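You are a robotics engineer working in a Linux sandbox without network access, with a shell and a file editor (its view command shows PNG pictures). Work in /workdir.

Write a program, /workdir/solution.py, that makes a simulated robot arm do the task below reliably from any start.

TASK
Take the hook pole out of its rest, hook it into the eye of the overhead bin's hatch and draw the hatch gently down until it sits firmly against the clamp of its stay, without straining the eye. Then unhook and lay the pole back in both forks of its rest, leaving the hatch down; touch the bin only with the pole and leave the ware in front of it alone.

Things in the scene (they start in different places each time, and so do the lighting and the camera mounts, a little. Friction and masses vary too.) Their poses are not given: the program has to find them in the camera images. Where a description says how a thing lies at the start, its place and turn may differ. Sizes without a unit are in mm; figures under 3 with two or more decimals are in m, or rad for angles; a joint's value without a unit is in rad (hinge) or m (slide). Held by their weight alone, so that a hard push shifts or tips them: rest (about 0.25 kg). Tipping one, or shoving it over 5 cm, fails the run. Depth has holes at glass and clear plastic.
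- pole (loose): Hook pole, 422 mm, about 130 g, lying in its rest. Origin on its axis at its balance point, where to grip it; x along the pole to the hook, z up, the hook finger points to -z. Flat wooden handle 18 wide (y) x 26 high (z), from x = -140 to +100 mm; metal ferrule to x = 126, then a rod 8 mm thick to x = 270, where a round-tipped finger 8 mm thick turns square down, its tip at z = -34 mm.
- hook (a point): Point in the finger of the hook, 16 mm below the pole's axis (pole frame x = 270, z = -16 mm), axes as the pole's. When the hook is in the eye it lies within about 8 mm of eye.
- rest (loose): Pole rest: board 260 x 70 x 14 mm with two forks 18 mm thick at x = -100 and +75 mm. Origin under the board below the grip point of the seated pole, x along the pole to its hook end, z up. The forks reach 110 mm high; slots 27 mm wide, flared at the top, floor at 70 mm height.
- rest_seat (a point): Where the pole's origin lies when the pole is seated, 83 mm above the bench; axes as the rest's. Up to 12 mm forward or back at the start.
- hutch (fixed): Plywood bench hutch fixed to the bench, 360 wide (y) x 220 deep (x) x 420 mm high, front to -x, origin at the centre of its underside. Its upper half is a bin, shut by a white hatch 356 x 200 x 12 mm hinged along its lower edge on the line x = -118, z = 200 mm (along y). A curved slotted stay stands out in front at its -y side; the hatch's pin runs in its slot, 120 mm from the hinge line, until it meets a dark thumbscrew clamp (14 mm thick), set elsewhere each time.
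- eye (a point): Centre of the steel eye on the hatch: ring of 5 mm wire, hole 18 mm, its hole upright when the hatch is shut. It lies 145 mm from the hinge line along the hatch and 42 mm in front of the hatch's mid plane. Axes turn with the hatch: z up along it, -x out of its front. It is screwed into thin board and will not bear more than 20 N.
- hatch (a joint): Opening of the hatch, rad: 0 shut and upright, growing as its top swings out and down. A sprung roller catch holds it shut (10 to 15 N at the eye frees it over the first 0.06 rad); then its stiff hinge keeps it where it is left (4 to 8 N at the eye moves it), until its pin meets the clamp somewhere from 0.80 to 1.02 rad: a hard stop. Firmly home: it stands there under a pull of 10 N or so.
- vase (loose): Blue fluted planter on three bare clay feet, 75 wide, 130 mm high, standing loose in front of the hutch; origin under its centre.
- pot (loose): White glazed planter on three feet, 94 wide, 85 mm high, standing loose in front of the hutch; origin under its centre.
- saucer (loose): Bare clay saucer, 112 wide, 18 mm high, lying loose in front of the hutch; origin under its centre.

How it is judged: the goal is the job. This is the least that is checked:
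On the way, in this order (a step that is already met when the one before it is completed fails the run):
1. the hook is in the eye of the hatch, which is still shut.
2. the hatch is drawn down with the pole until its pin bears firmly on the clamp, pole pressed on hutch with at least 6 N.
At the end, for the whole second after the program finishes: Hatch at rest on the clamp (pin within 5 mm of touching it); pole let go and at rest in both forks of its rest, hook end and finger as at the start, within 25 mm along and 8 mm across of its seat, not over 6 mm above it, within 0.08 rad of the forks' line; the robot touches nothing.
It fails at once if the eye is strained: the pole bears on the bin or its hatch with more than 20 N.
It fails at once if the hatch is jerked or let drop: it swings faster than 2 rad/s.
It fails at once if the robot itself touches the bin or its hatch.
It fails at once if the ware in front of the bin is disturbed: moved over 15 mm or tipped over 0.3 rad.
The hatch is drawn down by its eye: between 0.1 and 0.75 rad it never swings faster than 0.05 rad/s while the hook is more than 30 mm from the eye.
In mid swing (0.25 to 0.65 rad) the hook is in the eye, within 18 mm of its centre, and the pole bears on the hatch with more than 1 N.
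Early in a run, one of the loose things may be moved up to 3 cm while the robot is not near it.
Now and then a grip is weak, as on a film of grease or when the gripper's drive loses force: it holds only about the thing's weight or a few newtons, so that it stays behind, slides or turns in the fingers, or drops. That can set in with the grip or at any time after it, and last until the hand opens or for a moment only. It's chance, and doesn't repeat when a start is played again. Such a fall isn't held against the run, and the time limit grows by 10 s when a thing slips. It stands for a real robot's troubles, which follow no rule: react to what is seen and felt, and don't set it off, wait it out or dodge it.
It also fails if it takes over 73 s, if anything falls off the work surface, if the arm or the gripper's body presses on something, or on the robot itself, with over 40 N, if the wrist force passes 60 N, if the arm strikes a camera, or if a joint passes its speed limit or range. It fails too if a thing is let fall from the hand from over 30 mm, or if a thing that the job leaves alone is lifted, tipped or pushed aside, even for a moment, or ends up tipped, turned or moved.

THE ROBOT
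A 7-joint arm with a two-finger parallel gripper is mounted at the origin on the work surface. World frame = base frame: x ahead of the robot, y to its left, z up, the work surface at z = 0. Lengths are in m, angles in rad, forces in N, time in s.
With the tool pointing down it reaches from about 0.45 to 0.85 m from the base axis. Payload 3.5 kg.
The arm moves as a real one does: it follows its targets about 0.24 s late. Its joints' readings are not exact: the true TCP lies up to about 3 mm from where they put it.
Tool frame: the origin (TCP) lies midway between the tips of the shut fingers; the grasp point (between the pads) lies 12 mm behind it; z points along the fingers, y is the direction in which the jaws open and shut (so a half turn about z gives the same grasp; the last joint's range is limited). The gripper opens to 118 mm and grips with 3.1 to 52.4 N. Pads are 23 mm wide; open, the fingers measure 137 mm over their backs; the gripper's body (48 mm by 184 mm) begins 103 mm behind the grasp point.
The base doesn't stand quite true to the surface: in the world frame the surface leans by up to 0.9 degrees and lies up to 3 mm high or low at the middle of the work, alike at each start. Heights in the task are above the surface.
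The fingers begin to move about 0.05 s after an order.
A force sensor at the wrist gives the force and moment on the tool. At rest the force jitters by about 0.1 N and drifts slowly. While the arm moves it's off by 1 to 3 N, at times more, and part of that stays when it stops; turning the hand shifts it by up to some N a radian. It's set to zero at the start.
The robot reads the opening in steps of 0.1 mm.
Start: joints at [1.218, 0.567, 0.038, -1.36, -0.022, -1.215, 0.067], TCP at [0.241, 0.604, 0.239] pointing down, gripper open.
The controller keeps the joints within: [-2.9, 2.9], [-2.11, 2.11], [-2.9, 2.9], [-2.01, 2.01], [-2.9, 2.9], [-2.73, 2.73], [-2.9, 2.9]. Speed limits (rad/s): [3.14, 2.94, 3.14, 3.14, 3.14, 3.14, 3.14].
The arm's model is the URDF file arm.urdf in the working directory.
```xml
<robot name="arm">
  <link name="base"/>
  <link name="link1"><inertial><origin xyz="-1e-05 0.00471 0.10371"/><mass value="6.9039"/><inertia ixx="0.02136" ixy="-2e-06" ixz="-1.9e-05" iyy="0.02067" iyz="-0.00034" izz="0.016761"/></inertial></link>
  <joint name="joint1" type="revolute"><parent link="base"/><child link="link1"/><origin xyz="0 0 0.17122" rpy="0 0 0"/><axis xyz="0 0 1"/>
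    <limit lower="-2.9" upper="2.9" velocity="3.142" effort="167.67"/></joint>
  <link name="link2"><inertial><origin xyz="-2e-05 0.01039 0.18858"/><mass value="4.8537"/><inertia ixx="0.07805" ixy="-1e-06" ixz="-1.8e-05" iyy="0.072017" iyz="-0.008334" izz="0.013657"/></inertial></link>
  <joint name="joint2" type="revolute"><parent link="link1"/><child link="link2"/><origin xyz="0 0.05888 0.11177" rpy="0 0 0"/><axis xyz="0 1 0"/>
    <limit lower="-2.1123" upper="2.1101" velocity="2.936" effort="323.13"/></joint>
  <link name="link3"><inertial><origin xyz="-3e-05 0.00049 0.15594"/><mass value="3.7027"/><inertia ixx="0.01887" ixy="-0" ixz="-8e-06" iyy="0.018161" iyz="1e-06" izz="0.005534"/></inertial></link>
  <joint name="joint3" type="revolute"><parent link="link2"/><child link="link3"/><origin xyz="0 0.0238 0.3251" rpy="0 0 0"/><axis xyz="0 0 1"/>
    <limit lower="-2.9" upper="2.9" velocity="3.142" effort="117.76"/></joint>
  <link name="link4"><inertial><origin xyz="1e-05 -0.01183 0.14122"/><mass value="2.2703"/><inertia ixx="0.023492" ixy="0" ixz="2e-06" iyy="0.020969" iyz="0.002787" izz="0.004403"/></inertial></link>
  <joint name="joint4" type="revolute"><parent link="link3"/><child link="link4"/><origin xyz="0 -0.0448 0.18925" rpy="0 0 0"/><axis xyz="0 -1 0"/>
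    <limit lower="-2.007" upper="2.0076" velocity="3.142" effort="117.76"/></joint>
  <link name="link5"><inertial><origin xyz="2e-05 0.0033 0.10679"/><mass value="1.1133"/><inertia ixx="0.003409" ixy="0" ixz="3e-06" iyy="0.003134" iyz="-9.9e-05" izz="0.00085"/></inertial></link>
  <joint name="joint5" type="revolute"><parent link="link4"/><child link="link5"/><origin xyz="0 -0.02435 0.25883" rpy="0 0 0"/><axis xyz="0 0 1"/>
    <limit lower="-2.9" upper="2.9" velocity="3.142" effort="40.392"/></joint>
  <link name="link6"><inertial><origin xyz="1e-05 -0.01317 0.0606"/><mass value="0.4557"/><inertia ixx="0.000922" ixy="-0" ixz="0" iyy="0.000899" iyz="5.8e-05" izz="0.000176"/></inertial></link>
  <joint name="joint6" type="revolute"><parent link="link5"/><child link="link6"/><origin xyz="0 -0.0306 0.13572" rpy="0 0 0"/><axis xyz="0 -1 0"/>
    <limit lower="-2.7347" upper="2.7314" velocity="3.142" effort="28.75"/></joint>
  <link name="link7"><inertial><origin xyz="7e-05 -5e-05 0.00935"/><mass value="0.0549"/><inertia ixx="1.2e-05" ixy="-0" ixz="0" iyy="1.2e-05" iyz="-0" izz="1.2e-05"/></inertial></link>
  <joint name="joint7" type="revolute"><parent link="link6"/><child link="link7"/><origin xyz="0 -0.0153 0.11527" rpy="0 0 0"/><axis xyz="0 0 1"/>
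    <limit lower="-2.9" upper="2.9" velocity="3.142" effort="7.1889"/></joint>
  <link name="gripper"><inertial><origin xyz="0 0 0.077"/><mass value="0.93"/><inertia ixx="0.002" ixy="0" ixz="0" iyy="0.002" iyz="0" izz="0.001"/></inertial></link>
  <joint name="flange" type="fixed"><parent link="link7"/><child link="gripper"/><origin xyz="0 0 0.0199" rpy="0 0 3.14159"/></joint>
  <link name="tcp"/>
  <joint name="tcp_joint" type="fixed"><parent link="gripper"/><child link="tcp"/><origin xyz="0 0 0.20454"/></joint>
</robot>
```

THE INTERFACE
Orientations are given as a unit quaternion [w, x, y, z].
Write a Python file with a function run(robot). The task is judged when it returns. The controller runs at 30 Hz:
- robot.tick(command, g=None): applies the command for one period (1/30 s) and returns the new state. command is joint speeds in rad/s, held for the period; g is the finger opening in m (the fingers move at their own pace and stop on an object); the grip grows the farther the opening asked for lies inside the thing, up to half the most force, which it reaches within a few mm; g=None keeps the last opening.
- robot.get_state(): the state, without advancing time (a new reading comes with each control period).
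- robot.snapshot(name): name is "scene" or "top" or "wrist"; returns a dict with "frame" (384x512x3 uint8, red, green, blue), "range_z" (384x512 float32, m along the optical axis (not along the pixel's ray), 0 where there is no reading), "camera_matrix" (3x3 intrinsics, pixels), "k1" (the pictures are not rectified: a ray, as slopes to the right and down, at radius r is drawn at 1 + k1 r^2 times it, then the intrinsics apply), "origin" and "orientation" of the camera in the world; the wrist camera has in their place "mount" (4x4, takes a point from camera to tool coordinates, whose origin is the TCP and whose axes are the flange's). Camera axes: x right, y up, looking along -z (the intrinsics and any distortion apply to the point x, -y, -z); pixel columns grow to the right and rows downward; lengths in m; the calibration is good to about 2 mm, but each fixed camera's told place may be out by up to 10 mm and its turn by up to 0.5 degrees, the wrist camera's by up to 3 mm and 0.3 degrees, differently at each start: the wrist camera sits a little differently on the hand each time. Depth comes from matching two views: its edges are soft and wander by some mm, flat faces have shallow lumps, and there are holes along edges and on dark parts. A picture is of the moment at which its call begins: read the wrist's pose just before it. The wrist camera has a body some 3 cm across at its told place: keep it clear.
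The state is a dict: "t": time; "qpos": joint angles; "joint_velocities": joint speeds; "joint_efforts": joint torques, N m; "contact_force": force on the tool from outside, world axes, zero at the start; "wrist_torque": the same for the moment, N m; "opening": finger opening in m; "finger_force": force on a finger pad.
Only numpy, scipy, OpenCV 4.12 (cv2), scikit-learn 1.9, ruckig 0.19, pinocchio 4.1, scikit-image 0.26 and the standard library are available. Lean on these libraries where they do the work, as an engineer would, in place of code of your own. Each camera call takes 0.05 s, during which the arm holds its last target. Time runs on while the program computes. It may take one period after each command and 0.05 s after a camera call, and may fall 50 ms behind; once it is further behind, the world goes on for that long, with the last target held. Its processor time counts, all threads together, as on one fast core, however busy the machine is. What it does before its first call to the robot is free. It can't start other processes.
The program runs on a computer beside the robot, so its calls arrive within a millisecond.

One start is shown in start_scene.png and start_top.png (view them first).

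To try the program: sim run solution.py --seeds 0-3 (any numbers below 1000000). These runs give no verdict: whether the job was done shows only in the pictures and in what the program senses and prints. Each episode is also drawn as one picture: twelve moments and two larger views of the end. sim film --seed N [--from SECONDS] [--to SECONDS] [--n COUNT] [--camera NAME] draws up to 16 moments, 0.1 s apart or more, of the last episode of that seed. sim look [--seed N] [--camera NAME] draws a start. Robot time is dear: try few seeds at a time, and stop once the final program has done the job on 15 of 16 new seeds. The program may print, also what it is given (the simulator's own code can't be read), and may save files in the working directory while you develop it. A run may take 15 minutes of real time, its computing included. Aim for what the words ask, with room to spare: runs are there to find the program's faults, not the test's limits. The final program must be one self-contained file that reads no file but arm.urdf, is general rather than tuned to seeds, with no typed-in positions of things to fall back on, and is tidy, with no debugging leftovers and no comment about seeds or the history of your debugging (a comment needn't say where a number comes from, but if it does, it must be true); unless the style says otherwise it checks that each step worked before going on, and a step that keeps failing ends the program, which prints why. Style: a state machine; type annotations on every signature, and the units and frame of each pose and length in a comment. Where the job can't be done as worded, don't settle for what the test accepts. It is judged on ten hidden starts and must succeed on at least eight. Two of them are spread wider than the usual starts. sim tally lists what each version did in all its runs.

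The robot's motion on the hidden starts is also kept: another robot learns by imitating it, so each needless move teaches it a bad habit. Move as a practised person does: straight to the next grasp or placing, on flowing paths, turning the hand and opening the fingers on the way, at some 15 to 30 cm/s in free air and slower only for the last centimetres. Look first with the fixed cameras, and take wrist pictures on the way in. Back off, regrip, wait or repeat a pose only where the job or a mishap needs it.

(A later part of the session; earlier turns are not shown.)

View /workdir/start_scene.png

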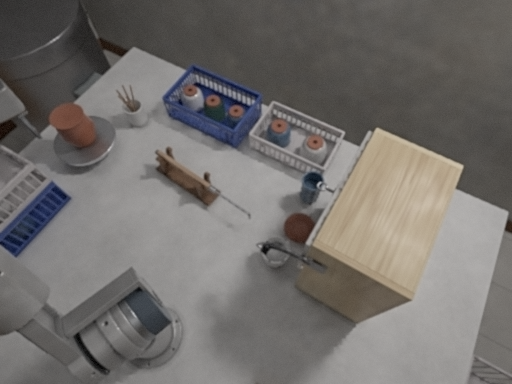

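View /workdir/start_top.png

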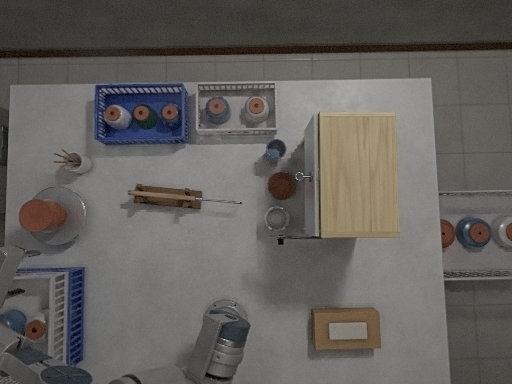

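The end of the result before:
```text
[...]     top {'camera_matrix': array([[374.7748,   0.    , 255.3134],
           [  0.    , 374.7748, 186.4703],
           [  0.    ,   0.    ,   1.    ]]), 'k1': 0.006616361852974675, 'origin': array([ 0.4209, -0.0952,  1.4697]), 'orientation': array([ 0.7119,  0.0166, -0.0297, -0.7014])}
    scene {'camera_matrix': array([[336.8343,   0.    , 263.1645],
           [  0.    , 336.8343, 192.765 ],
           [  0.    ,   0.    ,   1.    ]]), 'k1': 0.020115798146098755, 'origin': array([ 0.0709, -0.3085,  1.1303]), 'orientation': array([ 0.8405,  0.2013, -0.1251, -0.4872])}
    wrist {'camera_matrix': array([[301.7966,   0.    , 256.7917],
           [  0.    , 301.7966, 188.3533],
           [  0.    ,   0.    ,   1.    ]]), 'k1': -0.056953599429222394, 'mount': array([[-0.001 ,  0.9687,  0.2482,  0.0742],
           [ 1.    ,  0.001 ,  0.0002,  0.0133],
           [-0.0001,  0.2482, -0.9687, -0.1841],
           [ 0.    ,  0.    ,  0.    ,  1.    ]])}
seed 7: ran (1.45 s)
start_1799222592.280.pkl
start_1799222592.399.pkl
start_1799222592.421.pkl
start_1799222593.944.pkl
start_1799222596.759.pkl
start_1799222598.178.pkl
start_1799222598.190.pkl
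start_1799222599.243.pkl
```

```bash
cd /workdir; cat > u.py <<'E'
import pickle,glob,cv2,numpy as np
from scipy.spatial.transform import Rotation as Rot
np.set_printoptions(precision=4,suppress=True,linewidth=160)
def pose(s):
    T=np.eye(4);T[:3,:3]=Rot.from_quat(s['orientation'],scalar_first=True).as_matrix();T[:3,3]=s['origin'];return T
def cloud(s,T):
    K=s['camera_matrix'];v,u=np.mgrid[:384,:512]
    x=(u-K[0,2])/K[0,0];y=(v-K[1,2])/K[1,1];a,b=x.copy(),y.copy()
    for _ in range(6):
        f=1+s['k1']*(a*a+b*b);a,b=x/f,y/f
    z=s['range_z'];P=np.stack([a*z,-b*z,-z],-1)@T[:3,:3].T+T[:3,3];P[z<=0]=np.nan
    return P
def hm(P,lo=-.02,hi=.45):
    z=P[...,2];im=cv2.applyColorMap((np.clip((np.nan_to_num(z)-lo)/(hi-lo),0,1)*255).astype('u1'),cv2.COLORMAP_TURBO);im[np.isnan(z)]=0;return im
E
python3 -c "
from u import *
fs=sorted(glob.glob('d/start*'))
d=pickle.load(open(fs[0],'rb'))
r=[]
for n in ('top','scene'):
    s=d[n];P=cloud(s,pose(s))
    r.append(np.hstack([s['frame'][...,::-1],hm(P)]))
cv2.imwrite('m.png',cv2.resize(np.vstack(r),None,fx=2,fy=2,interpolation=cv2.INTER_CUBIC))
"
```

View /workdir/m.png

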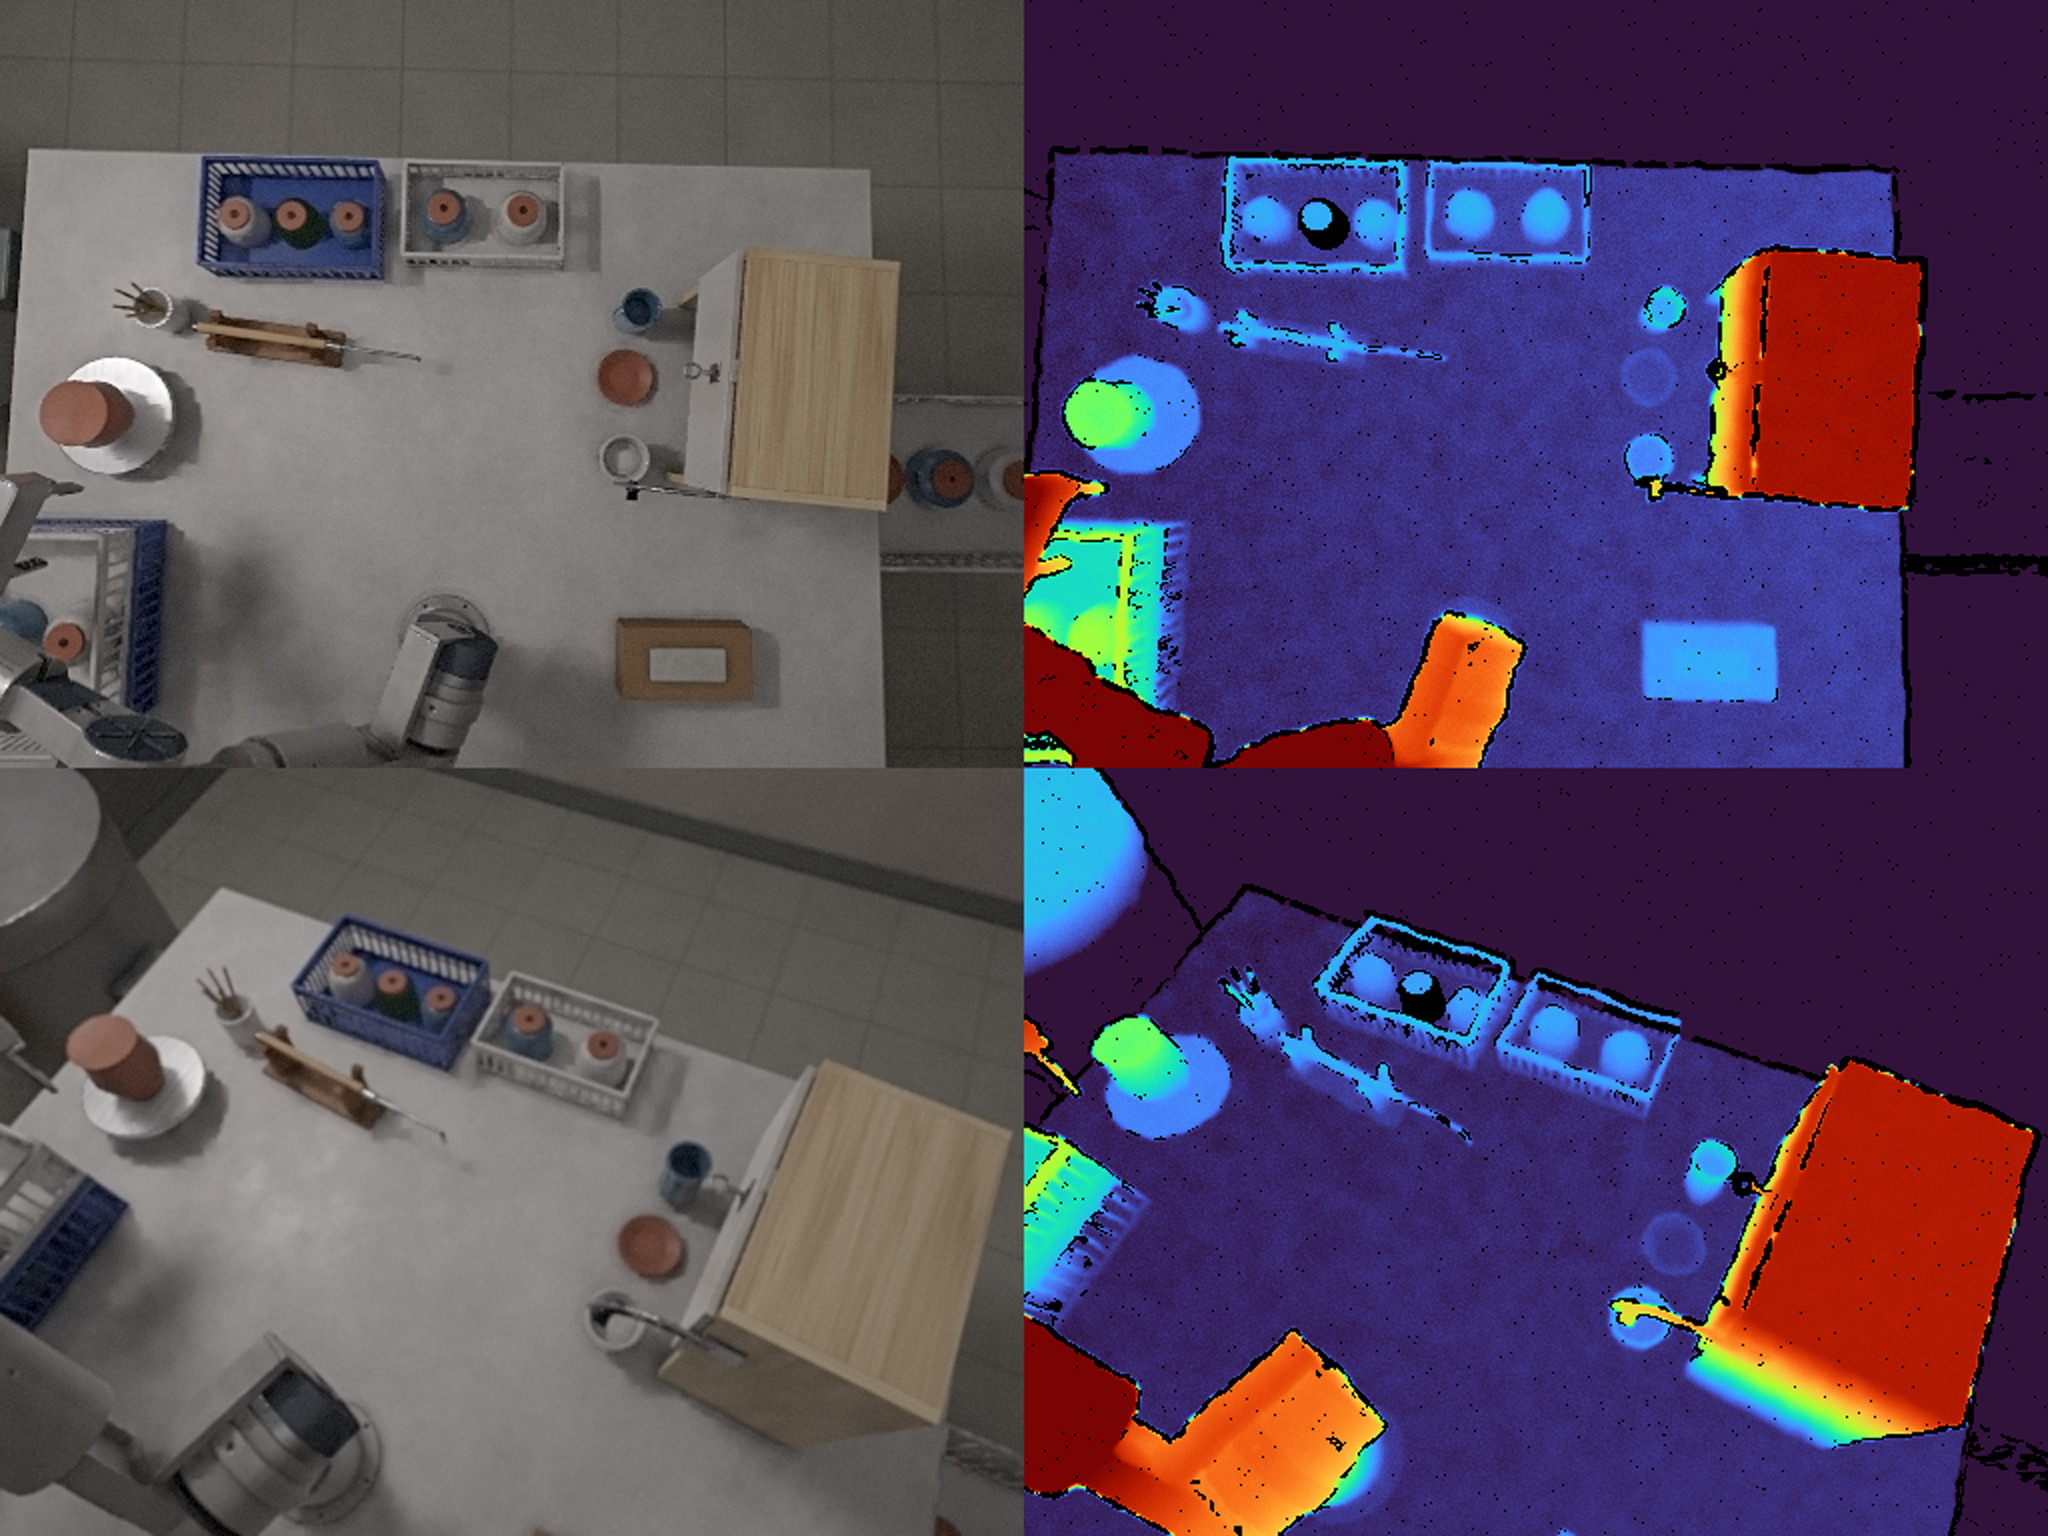

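```bash
cd /workdir; cat > t1.py <<'E'
from u import *
import pinocchio as pin
fs=sorted(glob.glob('d/start*'))
ims=[];hs=[]
for f in fs:
    d=pickle.load(open(f,'rb'));s=d['top'];P=cloud(s,pose(s))
    ok=np.isfinite(P[...,2])&(P[...,2]>-.05);p=P[ok];c=s['frame'][ok][:,::-1];o=np.argsort(p[:,2]);p=p[o];c=c[o]
    r=((0.95-p[:,0])/.004).astype(int);cc=((0.7-p[:,1])/.004).astype(int);m=(r>=0)&(r<170)&(cc>=0)&(cc<330)
    im=np.zeros((170,330,3),'u1');im[r[m],cc[m]]=c[m]
    H=np.full((170,330,3),np.nan);H[r[m],cc[m]]=p[m]
    im=cv2.resize(im,None,fx=2,fy=2,interpolation=0)
    for x in np.arange(.3,.91,.1): cv2.putText(im,f'{x:.1f}',(0,int((.95-x)/.002)),0,.4,(0,255,255));cv2.line(im,(0,int((.95-x)/.002)),(660,int((.95-x)/.002)),(0,120,120))
    for y in np.arange(-.6,.61,.1): cv2.putText(im,f'{y:.1f}',(int((.7-y)/.002),12),0,.4,(0,255,255));cv2.line(im,(int((.7-y)/.002),0),(int((.7-y)/.002),340),(0,120,120))
    ims.append(im);hs.append(cv2.resize(hm(H,0,.25),None,fx=2,fy=2,interpolation=0))
    m=(p[:,0]>.55)&(p[:,0]<.75)&(p[:,1]>.42)&(p[:,1]<.6);print(np.percentile(p[m,2],[99,100]))
ims.append(hs[1])
cv2.imwrite('m.png',np.vstack([np.hstack(ims[i:i+3]) for i in (0,3,6)]))
M=pin.buildModelFromUrdf('arm.urdf');D=M.createData();pin.framesForwardKinematics(M,D,d['s']['qpos']);print(D.oMf[M.getFrameId('tcp')])
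z=d['wrist']['range_z'];print(z[z>0].min())
E
python3 t1.py
```

View /workdir/m.png

```text
[0.1048 0.1218]
[0.1024 0.1216]
[0.1    0.1325]
[0.1047 0.1253]
[0.0908 0.114 ]
[0.0971 0.1133]
[0.1023 0.1309]
[0.0957 0.1161]
  R =
    0.370692     0.928756 -0.000530601
    0.928755    -0.370693  -0.00125851
 -0.00136554 -2.62779e-05    -0.999999
  p = 0.240833 0.603422 0.237761

0.055117093
```

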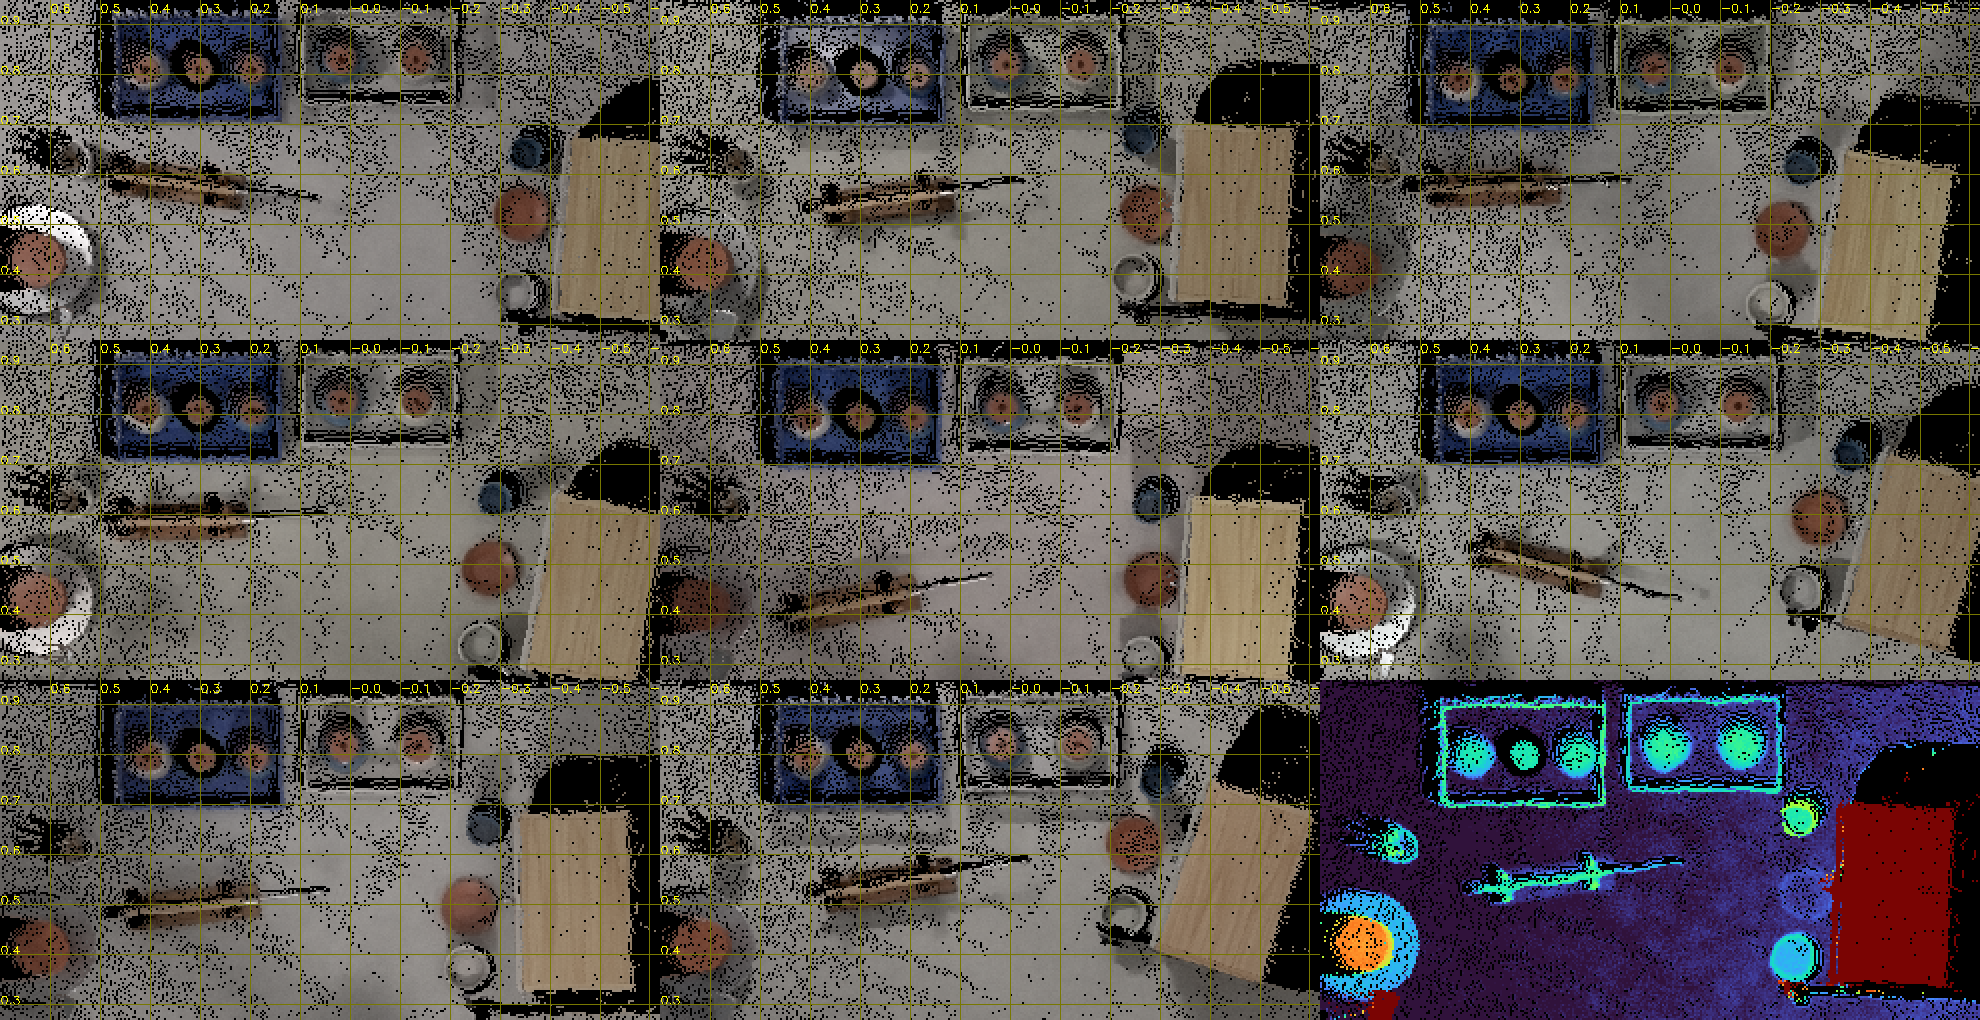

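```bash
cd /workdir; cat > t2.py <<'E'
from u import *
import pinocchio as pin
M=pin.buildModelFromUrdf('arm.urdf');D=M.createData();F=M.getFrameId('tcp')
def fk(q): pin.framesForwardKinematics(M,D,q);return D.oMf[F].homogeneous.copy()
def tool(p,yaw,pitch,al):
    R=Rot.from_euler('ZY',[yaw,-pitch-al]).as_matrix()@np.diag([1,-1,-1.]);T=np.eye(4);T[:3,:3]=R;T[:3,3]=p+R[:,2]*.012;return T
W=np.array([1,1,.3,1,1,1,1.])
def ik(T,q):
    for _ in range(20):
        C=fk(q);e=np.r_[T[:3,3]-C[:3,3],pin.log3(T[:3,:3]@C[:3,:3].T)]
        J=pin.computeFrameJacobian(M,D,q,F,pin.LOCAL_WORLD_ALIGNED)
        Ji=(W[:,None]*J.T)@np.linalg.inv(J*W@J.T+1e-6*np.eye(6))
        q=q+Ji@e
        if np.abs(e).max()<1e-6:break
    return q
q0=np.array([1.218, 0.567, 0.038, -1.36, -0.022, -1.215, 0.067])
al=np.radians(40)
for rest,eye,hy in (((.42,.33,-1.35),(.45,-.29),-1.6),((.59,.36,-1.7),(.57,-.3),-1.9),((.54,.25,-1.4),(.47,-.36),-1.8),((.42,.25,-1.4),(.42,-.28),-1.4)):
    q=q0;cur=np.array([.241,.604,.251,1.19,0,0]);
    way=[np.array([rest[0],rest[1],.083,rest[2],0,al])]
    u=np.array([np.cos(hy),np.sin(hy)])
    for th,ps in((0,.1),(.5,.35),(1.02,.47)):
        e=np.array(eye)-u*(.145*np.sin(th)+.042*np.cos(th)-.042);z=.2+.145*np.cos(th)-.042*np.sin(th)
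        way.append(np.r_[e-u*.27*np.cos(ps),z+.012-.27*np.sin(ps),hy,ps,al])
    print()
    for w in way:
        sm=9
        for s in np.linspace(0,1,50):
            c=cur+(w-cur)*s;q=ik(tool(c[:3],*c[3:]),q)
            sm=min(sm,np.linalg.svd(pin.computeFrameJacobian(M,D,q,F,pin.LOCAL_WORLD_ALIGNED))[1][-1])
        cur=w;fk(q);print(w[:3],q,round(sm,3),D.oMi[6].translation,D.oMi[4].translation)
E
python3 t2.py
python3 -c "
from u import *
r=[]
for f in sorted(glob.glob('d/start*')):
    s=pickle.load(open(f,'rb'))['top'];c=s['frame'].astype(float)
    w=(c[...,0]-c[...,2])/(c[...,0]+c[...,2]+10)
    r.append(np.hstack([s['frame'][130:260,50:370,::-1],cv2.applyColorMap(np.clip(w*500,0,255).astype('u1'),cv2.COLORMAP_TURBO)[130:260,50:370]]))
cv2.imwrite('m.png',cv2.resize(np.hstack([np.vstack(r[:4]),np.vstack(r[4:])]),None,fx=1.6,fy=1.6,interpolation=cv2.INTER_CUBIC))"
```

View /workdir/m.png

```text

[0.42  0.33  0.083] [ 1.2462  0.9717 -0.4248 -1.5108 -0.1855 -1.1835  2.3733] 0.21 [0.3613 0.5411 0.3272] [0.0925 0.4061 0.5883]
[ 0.4578 -0.0215  0.33  ] [ 0.8864  0.5094 -0.5852 -1.7514 -0.4855 -1.2986  2.1353] 0.231 [0.4568 0.2224 0.5495] [0.1098 0.2063 0.7441]
[0.4593 0.0279 0.2265] [ 0.988   0.8279 -0.565  -1.7806 -0.4996 -1.2516  2.3751] 0.242 [0.4567 0.3173 0.3809] [0.1621 0.3274 0.6486]
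[0.4601 0.0541 0.1298] [ 1.0169  1.0763 -0.5325 -1.7309 -0.4564 -1.2193  2.4949] 0.247 [0.4568 0.3595 0.2498] [0.1949 0.3991 0.5471]

[0.59  0.36  0.083] [ 0.8858  1.2561 -0.3584 -0.7532 -0.1224 -1.6831  2.3956] 0.134 [0.607  0.5782 0.3274] [0.2748 0.4008 0.4571]
[ 0.6569 -0.0458  0.33  ] [ 0.4445  0.909  -0.4511 -0.9692 -0.3648 -1.6726  2.0186] 0.134 [0.7296 0.1875 0.5489] [0.3373 0.2076 0.6145]
[0.6728 0.0009 0.2265] [ 0.5221  1.162  -0.4557 -0.9033 -0.4449 -1.7268  2.1641] 0.155 [0.7586 0.2784 0.3791] [0.3811 0.2683 0.5055]
[0.6813 0.0258 0.1298] [ 0.5379  1.3652 -0.4454 -0.793  -0.4586 -1.7729  2.2481] 0.138 [0.7712 0.3186 0.2473] [0.4074 0.2922 0.4069]

[0.54  0.25  0.083] [ 1.0215  1.0204 -0.4575 -1.4202 -0.226  -1.1393  2.2291] 0.21 [0.4934 0.4651 0.3263] [0.1872 0.3873 0.5689]
[ 0.531  -0.0984  0.33  ] [ 0.6091  0.6664 -0.5883 -1.5039 -0.4123 -1.3519  2.0286] 0.219 [0.5799 0.141  0.549 ] [0.2188 0.208  0.7027]
[ 0.5423 -0.0503  0.2265] [ 0.7133  0.9479 -0.5836 -1.5178 -0.4544 -1.337   2.2511] 0.225 [0.5987 0.2342 0.3798] [0.2754 0.2982 0.6031]
[ 0.5482 -0.0247  0.1298] [ 0.7427  1.1698 -0.5619 -1.4625 -0.4296 -1.332   2.3683] 0.226 [0.607  0.2754 0.2484] [0.3117 0.3469 0.5058]

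[0.42  0.25  0.083] [ 1.1998  0.9173 -0.4537 -1.6811 -0.2055 -1.0609  2.3706] 0.21 [0.372  0.4638 0.3272] [0.1042 0.3848 0.6113]
[ 0.3743 -0.0153  0.33  ] [ 1.1546  0.3086 -0.6268 -2.0263 -0.5942 -1.2427  2.2299] 0.23 [0.3238 0.2227 0.5501] [0.0106 0.1388 0.781 ]
[0.3659 0.0334 0.2265] [ 1.2476  0.6976 -0.5825 -2.0974 -0.5761 -1.1115  2.5116] 0.23 [0.3047 0.3155 0.3823] [0.056  0.3098 0.693 ]
[0.3615 0.0593 0.1298] [ 1.2752  0.9981 -0.5298 -2.0589 -0.508  -1.0243  2.6448] 0.239 [0.2965 0.3569 0.2515] [0.0802 0.4146 0.5808]
```

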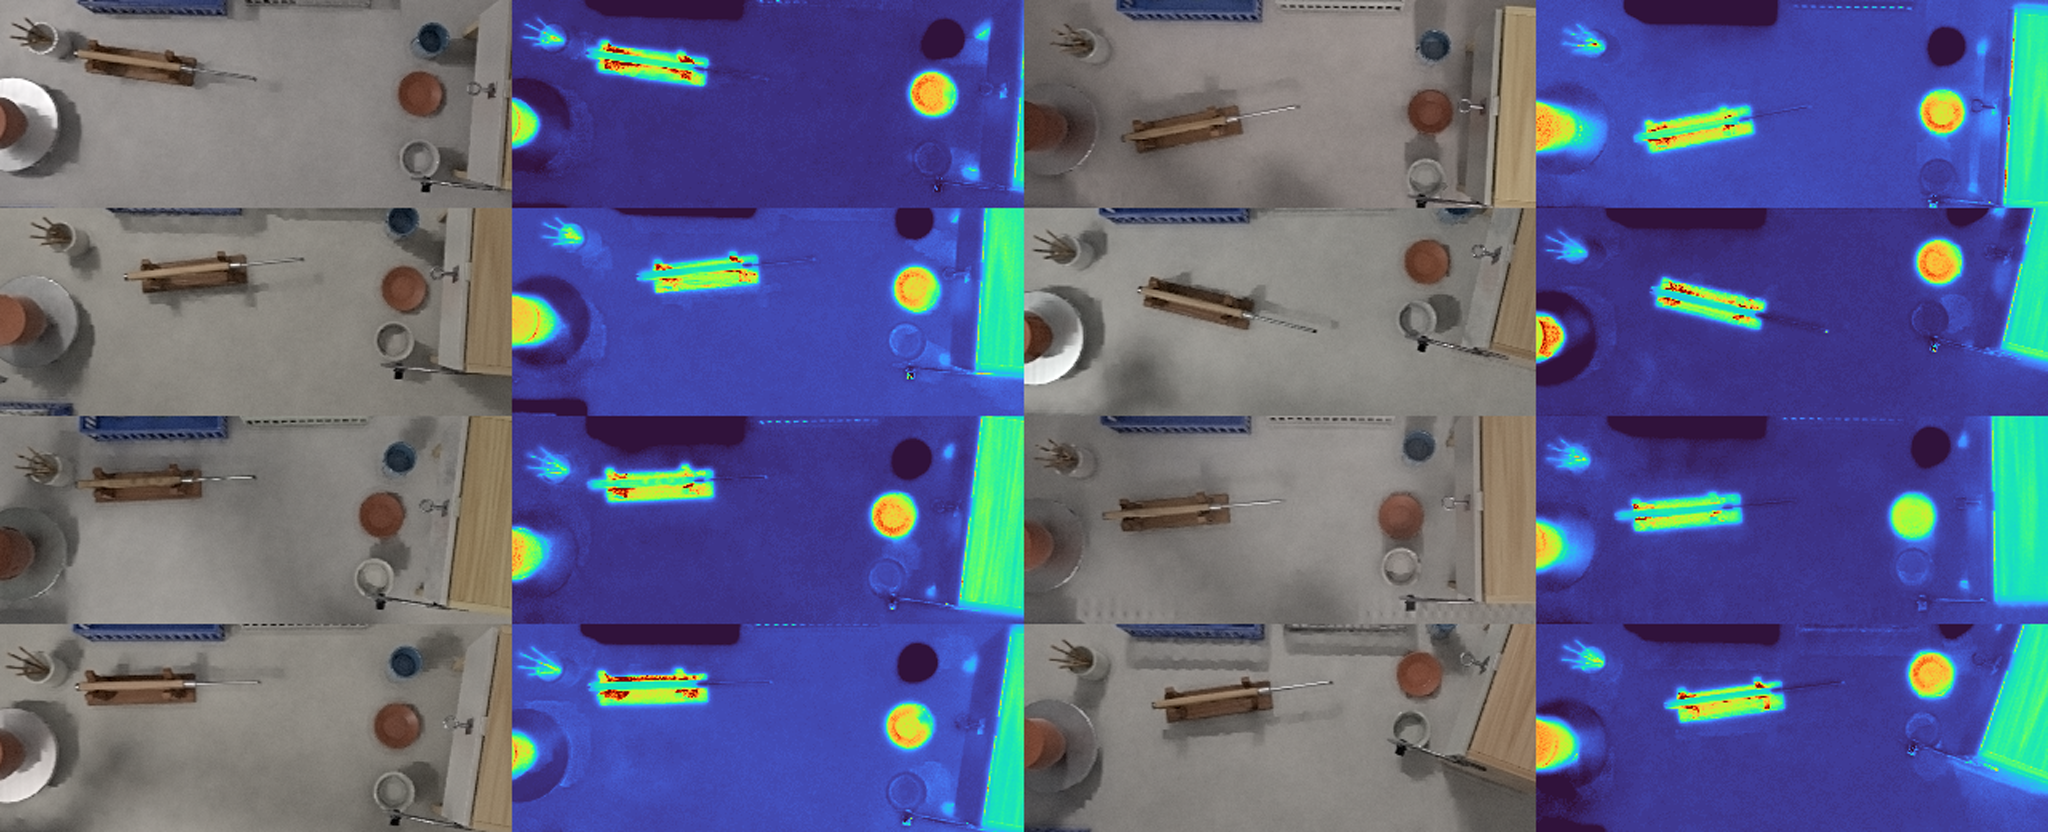

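```bash
cd /workdir; mkdir -p src; cat > src/a_head.py <<'E'
"""Draw an overhead bin's hatch down with a hook pole, and lay the pole back in its rest.

Units are m, rad, N and s throughout. A pose is a 4x4 matrix that takes points from the frame
it is named after to the world frame, unless its comment names another frame. A stance is a
6-vector (x, y, z, yaw, pitch, roll) in the world frame; its pitch raises the frame's x axis.
The grip frame is fixed to the hand: it is the frame that a perfectly gripped pole has.
"""
from __future__ import annotations

from collections.abc import Callable
from dataclasses import dataclass
from enum import Enum, auto
from typing import Any

import cv2
import numpy as np
import pinocchio as pin
from numpy.typing import NDArray
from ruckig import InputParameter, Ruckig, Trajectory
from scipy import ndimage
from scipy.optimize import least_squares
from scipy.spatial.transform import Rotation

Array = NDArray[np.float64]
Mask = NDArray[np.bool_]

cv2.setNumThreads(1)

DT = 1 / 30  # s, control period
LAG = 0.24  # s, by which the arm trails its targets
LEAN = np.radians(42)  # rad, lean of the hand on the pole, which lets its camera see the hook
PAD_DEPTH = 0.012  # m, from the TCP back to the grasp point
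UP = np.array([0.0, 0.0, 1.0])  # world frame

# The pole; m, pole frame.
HOOK = np.array([0.270, 0.0, -0.016])
HOOK_TIP = np.array([0.270, 0.0, -0.034])
HANDLE_BACK, HANDLE_FRONT = -0.140, 0.100
HANDLE_WIDTH, HANDLE_HEIGHT = 0.018, 0.026
ROD_RADIUS = 0.004

# The rest; m, rest frame.
SEAT_HEIGHT = 0.083
FORKS_X = (-0.100, 0.075)
FORK_HEIGHT, FORK_THICKNESS = 0.110, 0.018
BOARD_LENGTH, BOARD_WIDTH, BOARD_HEIGHT = 0.260, 0.070, 0.014

# The hutch; m, hutch frame.
HUTCH_WIDTH, HUTCH_DEPTH, HUTCH_HEIGHT = 0.360, 0.220, 0.420
HINGE = np.array([-0.118, 0.0, 0.200])

# The hatch; m, hatch frame: origin on the hinge line, z up along the hatch, -x out of its front.
EYE = np.array([-0.042, 0.0, 0.145])
HATCH_FACE = -0.006
RING_RADIUS = 0.0115  # to the middle of the wire
CLAMP_RANGE = (0.80, 1.02)  # rad, hatch angles between which the clamp is set


class StepFailed(Exception):
    """A step cannot be done; the message says why."""


# ---------------------------------------------------------------- geometry

def pose_of(stance: Array) -> Array:
    """The pose that a stance stands for."""
    pose = np.eye(4)
    pose[:3, :3] = pin.rpy.rpyToMatrix(stance[5], -stance[4], stance[3])
    pose[:3, 3] = stance[:3]
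    return pose


def stance_of(pose: Array) -> Array:
    """The stance that a pose stands for."""
    roll, dip, yaw = pin.rpy.matrixToRpy(pose[:3, :3])
    return np.array([*pose[:3, 3], yaw, -dip, roll])


def shift(x: float = 0, y: float = 0, z: float = 0,
          yaw: float = 0, pitch: float = 0, roll: float = 0) -> Array:
    """A relative pose (m, rad), in the frame of the pose that it is multiplied onto."""
    return pose_of(np.array([x, y, z, yaw, pitch, roll]))


def moved(pose: Array, points: Array) -> Array:
    """Points (m) given in the pose's own frame, taken to its parent frame."""
    return points @ pose[:3, :3].T + pose[:3, 3]


def local(pose: Array, points: Array) -> Array:
    """Points (m) given in the pose's parent frame, taken to its own frame."""
    return (points - pose[:3, 3]) @ pose[:3, :3]


def wrapped(angle: float) -> float:
    """The same angle (rad) between -pi and pi."""
    return (angle + np.pi) % (2 * np.pi) - np.pi


def fit_plane(points: Array, band: float) -> Array:
    """(a, b, c) of z = a x + b y + c through most points, to within band; m, the points' frame."""
    basis = np.c_[points[:, :2], np.ones(len(points))]
    plane = np.array([0.0, 0.0, np.median(points[:, 2])])
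    for width in (4 * band, 2 * band, band, band):
        near = np.abs(basis @ plane - points[:, 2]) < width
        plane = np.linalg.lstsq(basis[near], points[near, 2], rcond=None)[0]
    return plane


TCP_IN_GRIP = shift(pitch=LEAN) @ shift(roll=np.pi) @ shift(z=PAD_DEPTH)  # pose, grip frame
GRIP_IN_TCP = np.linalg.inv(TCP_IN_GRIP)  # pose, tool frame

E
cat > src/b_view.py <<'E'

# ---------------------------------------------------------------- seeing

class View:
    """One picture with the pose of its camera."""

    rays_by_lens: dict[float, Array] = {}

    def __init__(self, shot: dict[str, Any], tcp: Array) -> None:
        """tcp: pose of the tool at the moment of the picture."""
        if "mount" in shot:
            camera = tcp @ shot["mount"]
        else:
            camera = shift(*shot["origin"])
            camera[:3, :3] = Rotation.from_quat(shot["orientation"], scalar_first=True).as_matrix()
        self.camera = camera @ shift(roll=np.pi)  # pose, with x right, y down and z ahead
        self.grip = tcp @ GRIP_IN_TCP  # pose
        self.matrix, self.k1 = shot["camera_matrix"], shot["k1"]
        self.colour = shot["frame"].astype(np.float32)
        self.depth = shot["range_z"]  # m along the optical axis
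        red, blue = self.colour[..., 0], self.colour[..., 2]
        self.warmth = (red - blue) / (red + blue + 10)  # high on wood and clay
        if self.k1 not in self.rays_by_lens:
            self.rays_by_lens[self.k1] = self.trace_rays()
        self.rays = self.rays_by_lens[self.k1]

    def trace_rays(self) -> Array:
        """The ray of each pixel, with z = 1; camera frame."""
        rows, columns = np.indices(self.depth.shape)
        pixels = np.dstack([columns, rows]).reshape(-1, 1, 2).astype(np.float32)
        slopes = cv2.undistortPoints(pixels, self.matrix, np.array([self.k1, 0, 0, 0]))
        return np.dstack([slopes.reshape(*self.depth.shape, 2), np.ones_like(self.depth)])

    def cloud(self, frame: Array, step: int = 1) -> Array:
        """The point (m, in the given pose's frame) of each step-th pixel; NaN without depth."""
        depth = self.depth[::step, ::step]
        points = self.rays[::step, ::step] * np.where(depth > 0, depth, np.nan)[..., None]
        camera = (np.linalg.inv(frame) @ self.camera).astype(np.float32)
        return moved(camera, points.reshape(-1, 3)).reshape(points.shape)

    def pixels(self, points: Array) -> Array:
        """(column, row) at which points (m, world frame) are drawn."""
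        seen = local(self.camera, points)
        slopes = seen[..., :2] / seen[..., 2:]
        slopes *= 1 + self.k1 * np.minimum(np.sum(slopes**2, axis=-1, keepdims=True), 2.0)
        return slopes * np.diag(self.matrix)[:2] + self.matrix[:2, 2]

    def sample(self, image: Array, points: Array) -> Array:
        """The image's values at a 2-D grid of points (m, world frame); NaN outside the picture."""
        return cv2.remap(image, self.pixels(points).astype(np.float32), None, cv2.INTER_LINEAR,
                         borderValue=(np.nan,) * 3)

    def bench(self) -> Array:
        """Pose of a frame that lies on the bench, as this camera sees it, by the world's origin."""
        points = self.cloud(np.eye(4), 4).reshape(-1, 3)
        slope_x, slope_y, height = fit_plane(points[np.abs(points[:, 2]) < 0.035], 0.003)
        return shift(z=height, pitch=slope_x, roll=slope_y)


def grid(frame: Array, xs: Array, ys: Array, z: float) -> Array:
    """World points (m), one row per x, of a grid laid out in the given pose's frame."""
    x, y = np.meshgrid(xs, ys, indexing="ij")
    return moved(frame, np.dstack([x, y, np.full_like(x, z)]))


def blobs(mask: Mask, least: int) -> list[Mask]:
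    """The connected parts of a mask that have at least so many pixels."""
    count, labels, stats, _ = cv2.connectedComponentsWithStats(mask.astype(np.uint8))
    return [labels == i for i in range(1, count) if stats[i, cv2.CC_STAT_AREA] >= least]


def rectangle(points: Array) -> tuple[Array, float, float]:
    """Pose (x along its length), length and width (m) of the points' outline; their frame."""
    (x, y), (length, width), degrees = cv2.minAreaRect(points[:, :2].astype(np.float32))
    if width > length:
        length, width, degrees = width, length, degrees + 90
    return shift(x, y, yaw=np.radians(degrees)), length, width


def find_rest(view: View, bench: Array) -> Array:
    """Rough pose of the rest with the pole in it, from the top camera."""
    points = view.cloud(bench)
    height = points[..., 2]
    wood = view.warmth > np.median(view.warmth[np.abs(height) < 0.005]) + 0.1
    best, best_error = None, 0.08
    for blob in blobs(wood & (height > -0.01) & (height < FORK_HEIGHT + 0.02), 300):
        outline, length, width = rectangle(points[blob])
        error = abs(length - BOARD_LENGTH - 0.015) + abs(width - BOARD_WIDTH)
        if error < best_error:
            best, best_error = bench @ outline, error
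    if best is None:
        raise StepFailed("the rest is not to be seen")
    raised = ((height > 0.015) | np.isnan(height)).astype(np.float32)

    def rod_evidence(rest: Array) -> float:
        """How well a thin raised line runs ahead of the given pose."""
        across = view.sample(raised, grid(rest, np.linspace(0.16, 0.25, 20),
                                          np.linspace(-0.04, 0.04, 21), SEAT_HEIGHT))
        profile = np.nan_to_num(across).mean(axis=0)
        return float(profile[5:-5].max() - max(profile[:3].max(), profile[-3:].max()))

    return max((best, best @ shift(yaw=np.pi)), key=rod_evidence) @ shift(x=0.020)


def find_hutch(view: View, bench: Array) -> Array:
    """Rough pose of the hutch, from the top camera."""
    points = view.cloud(bench)
    height = points[..., 2]
    wood = view.warmth > np.median(view.warmth[np.abs(height) < 0.005]) + 0.06
    for blob in blobs(wood & (np.abs(height - HUTCH_HEIGHT) < 0.015), 3000):
        outline, length, width = rectangle(points[blob])
        if abs(length - HUTCH_WIDTH) + abs(width - HUTCH_DEPTH) < 0.05:
            break
    else:
        raise StepFailed("the hutch is not to be seen")

    def hatch_evidence(hutch: Array) -> int:
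        """Number of points where the hatch and its stay would be, were this the hutch's pose."""
        x, y, z = local(hutch, points.reshape(-1, 3)).T
        return np.count_nonzero((np.abs(x + 0.185) < 0.07) & (np.abs(y) < 0.2)
                                & (np.abs(z - 0.3) < 0.09))

    return bench @ max((outline @ shift(yaw=turn) for turn in (np.pi / 2, -np.pi / 2)),
                       key=hatch_evidence)

E
cat > src/d_arm.py <<'E'

# ---------------------------------------------------------------- moving

class Kinematics:
    """The arm's model, in terms of the grip frame."""

    MOBILITY = np.array([1.0, 1.0, 0.3, 1.0, 1.0, 1.0, 1.0])  # keeps the elbow high

    def __init__(self) -> None:
        self.model = pin.buildModelFromUrdf("arm.urdf")
        self.data = self.model.createData()
        self.tool = self.model.getFrameId("tcp")

    def tcp(self, joints: Array) -> Array:
        """Pose of the tool."""
        pin.framesForwardKinematics(self.model, self.data, joints)
        return self.data.oMf[self.tool].homogeneous.copy()

    def solve(self, grip: Array, joints: Array) -> Array:
        """Joint angles (rad) near the given ones that put the grip frame at the given pose."""
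        goal = grip @ TCP_IN_GRIP
        for _ in range(12):
            tcp = self.tcp(joints)
            error = np.r_[goal[:3, 3] - tcp[:3, 3], pin.log3(goal[:3, :3] @ tcp[:3, :3].T)]
            if np.abs(error).max() < 1e-5:
                break
            jacobian = pin.computeFrameJacobian(self.model, self.data, joints, self.tool,
                                                pin.LOCAL_WORLD_ALIGNED)
            weighted = jacobian * self.MOBILITY
            joints = joints + weighted.T @ np.linalg.solve(
                weighted @ jacobian.T + 1e-4 * np.eye(6), error)
        return joints

    def margin(self, joints: Array) -> float:
        """Angle (rad) left to the nearest joint limit."""
        return float(np.min(self.model.upperPositionLimit - np.abs(joints)))


class Stroke:
    """A straight, jerk-limited change of stance. Strokes that overlap in time add up to a curve."""

    TURN_SPEED = 1.6  # rad/s

    def __init__(self, change: Array, speed: float, acceleration: float) -> None:
        """change: of the stance (m, rad); speed in m/s, acceleration in m/s^2."""
        length = max(np.linalg.norm(change[:3]),
                     np.linalg.norm(change[3:]) * min(speed / self.TURN_SPEED, 0.2), 1e-5)
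        limits = InputParameter(1)
        limits.target_position = [1.0]
        limits.max_velocity = [speed / length]
        limits.max_acceleration = [acceleration / length]
        limits.max_jerk = [6 * acceleration / length]
        self.profile = Trajectory(1)
        Ruckig(1).calculate(limits, self.profile)
        self.change, self.time = change, 0.0

    def remainder(self) -> Array:
        """The change of stance that is still to come."""
        return self.change * (1 - self.profile.at_time(min(self.time, self.profile.duration))[0][0])


class Arm:
    """Moves the grip frame and reads the robot's senses."""

    def __init__(self, robot: Any) -> None:
        self.robot = robot
        self.kinematics = Kinematics()
        self.state = robot.get_state()
        self.joints = np.array(self.state["qpos"])  # rad, the controller's target
        self.goal = stance_of(self.grip())  # stance at which the strokes under way end
        self.strokes: list[Stroke] = []
        self.opening: float | None = None  # m, ordered of the fingers

    def grip(self) -> Array:
        """Pose of the grip frame, as measured."""
        return self.kinematics.tcp(np.array(self.state["qpos"])) @ GRIP_IN_TCP

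    def target(self) -> Array:
        """Stance that the grip frame is being sent to at this moment."""
        return self.goal - sum(stroke.remainder() for stroke in self.strokes)

    def look(self, camera: str) -> View:
        self.state = self.robot.get_state()
        return View(self.robot.snapshot(camera), self.grip() @ TCP_IN_GRIP)

    def tick(self) -> None:
        """Follow the strokes under way for one control period."""
        for stroke in self.strokes:
            stroke.time += DT
        self.strokes = [s for s in self.strokes if s.time < s.profile.duration]
        joints = self.kinematics.solve(pose_of(self.target()), self.joints)
        if self.kinematics.margin(joints) < 0.01:
            raise StepFailed("the path leaves the arm's reach")
        speeds = (joints - self.joints) / DT
        speeds /= max(1.0, np.max(np.abs(speeds) / self.kinematics.model.velocityLimit) / 0.8)
        self.joints += speeds * DT
        self.state = self.robot.tick(speeds, self.opening)

    def aim(self, grip: Array, speed: float, acceleration: float = 0.6) -> None:
        """Add a stroke (m/s, m/s^2) that brings the grip frame to the given pose."""
        change = stance_of(grip) - self.goal
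        change[3] = wrapped(change[3] + np.pi / 2) - np.pi / 2
        self.strokes.append(Stroke(change, speed, acceleration))
        self.goal = self.goal + change

    def follow(self, within: float = 0.0) -> None:
        """Go on until the target is within this distance (m) of the strokes' end."""
        while self.strokes and np.linalg.norm((self.goal - self.target())[:3]) >= within:
            self.tick()

    def wait(self, duration: float) -> None:
        """Go on for this long (s)."""
        for _ in range(round(duration / DT)):
            self.tick()

E
cat > src/log.py <<'E'

import pickle,time,os
np.set_printoptions(precision=4,suppress=True,linewidth=170)
class Rec:
    def __init__(s,r): s.r=r;s.L=[];s.S=[];s.st=None
    def get_state(s): s.st=s.r.get_state();return s.st
    def tick(s,c,g=None): s.st=s.r.tick(c,g);s.L.append((np.array(c),g,s.st));return s.st
    def snapshot(s,n): x=s.r.snapshot(n);s.S.append((n,s.st,x));return x
    def save(s,tag):
        f=f'd/{tag}_{time.time_ns()%10**13//10**5}.pkl';pickle.dump((s.L,s.S),open(f,'wb'));print('saved',f)
E
cat > src/x1.py <<'E'
def run(robot):
    robot=Rec(robot);arm=Arm(robot)
    v=arm.look('top');b=v.bench();rest=find_rest(v,b);h=find_hutch(v,b)
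    print(stance_of(b),stance_of(rest),stance_of(h),robot.get_state()['t'])
    seat=shift(*moved(rest,np.array([0,0,.083])),yaw=stance_of(rest)[3])
    arm.opening=.06
    arm.aim(seat@shift(x=-.03,z=.10),.3)
    arm.follow(.08);arm.look('wrist');arm.follow(.02);arm.look('wrist')
    arm.aim(seat@shift(z=.04),.15);arm.follow(.05);arm.look('wrist');arm.follow();arm.look('wrist');arm.wait(.7);arm.look('wrist');arm.look('top')
    robot.save('x1')
E
cat src/a_head.py src/b_view.py src/d_arm.py > lib.py
python3 -c "
from u import *
from lib import *
import time
for f in sorted(glob.glob('d/start*')):
    t=time.process_time();v=View(pickle.load(open(f,'rb'))['top'],np.eye(4));b=v.bench();print(stance_of(b)[2:],stance_of(find_rest(v,b))[:4],stance_of(find_hutch(v,b))[:4],time.process_time()-t)
" && cat lib.py src/log.py src/x1.py > x.py && sim run x.py --seeds 0,1,4
```

```text
[ 0.0005  0.      0.0036 -0.0119] [ 0.5806  0.3304 -0.0014 -1.6978] [ 0.494  -0.5473  0.0088 -1.6479] 0.21226272199999996
[ 0.005   0.     -0.0008 -0.0173] [ 0.5503  0.2264  0.0006 -1.4389] [ 0.5222 -0.4606  0.0125 -1.6108] 0.1598724410000001
[-0.0032  0.     -0.0028 -0.0056] [ 0.576   0.331  -0.0067 -1.5523] [ 0.4568 -0.4365 -0.002  -1.7252] 0.16239843499999984
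[ 0.0011  0.     -0.0023 -0.0113] [ 0.5877  0.3153 -0.0038 -1.549 ] [ 0.4471 -0.4989  0.0057 -1.7448] 0.14547774499999977
[-0.0055  0.     -0.0026 -0.0125] [ 0.4263  0.2924 -0.0103 -1.3781] [ 0.4518 -0.4688 -0.0008 -1.6455] 0.19176694900000024
[-0.0012  0.     -0.0005 -0.0125] [ 0.4944  0.2373 -0.0044 -1.81  ] [ 0.5263 -0.5019  0.0048 -1.8312] 0.159410759
[-0.0019  0.      0.0014 -0.0179] [ 0.4995  0.2937 -0.0065 -1.467 ] [ 0.5081 -0.4606  0.007  -1.5514] 0.1925514030000004
[-0.0077  0.      0.0051 -0.0142] [ 0.5428  0.2173 -0.008  -1.4034] [ 0.5496 -0.4592  0.0016 -1.8849] 0.17145491499999999
seed 0: ran (5.32 s)
  peaks (forces smoothed over 0.04 s; joint_speed as a share of its limit): {'wrist_N': 0.9, 'joint_speed': 0.53}
  printed:
    [ 0.      0.      0.0011  0.     -0.0023 -0.0113] [ 0.5877  0.3153 -0.0038 -1.549   0.0112 -0.0025] [ 0.4471 -0.4989  0.0057 -1.7448  0.0115 -0.0003] 0.05
    saved d/x1_28351632.pkl
seed 1: ran (5.32 s)
  peaks (forces smoothed over 0.04 s; joint_speed as a share of its limit): {'wrist_N': 0.89, 'joint_speed': 0.54}
  printed:
    [ 0.      0.     -0.0032  0.     -0.0028 -0.0056] [ 0.576   0.331  -0.0067 -1.5523  0.0056 -0.0029] [ 0.4568 -0.4365 -0.002  -1.7252  0.006  -0.0019] 0.05
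    saved d/x1_28355305.pkl
seed 4: ran (5.18 s)
  peaks (forces smoothed over 0.04 s; joint_speed as a share of its limit): {'wrist_N': 0.82, 'joint_speed': 0.61}
  printed:
    [ 0.      0.     -0.0055  0.     -0.0026 -0.0125] [ 0.4263  0.2924 -0.0103 -1.3781  0.0117 -0.005 ] [ 0.4518 -0.4688 -0.0008 -1.6455  0.0126 -0.0017] 0.05
    saved d/x1_28353996.pkl
seed 0 drawn, picture: /workdir/pics/film_11_0.png
seed 1 drawn, picture: /workdir/pics/film_11_1.png
seed 4 drawn, picture: /workdir/pics/film_11_4.png
3 run
```

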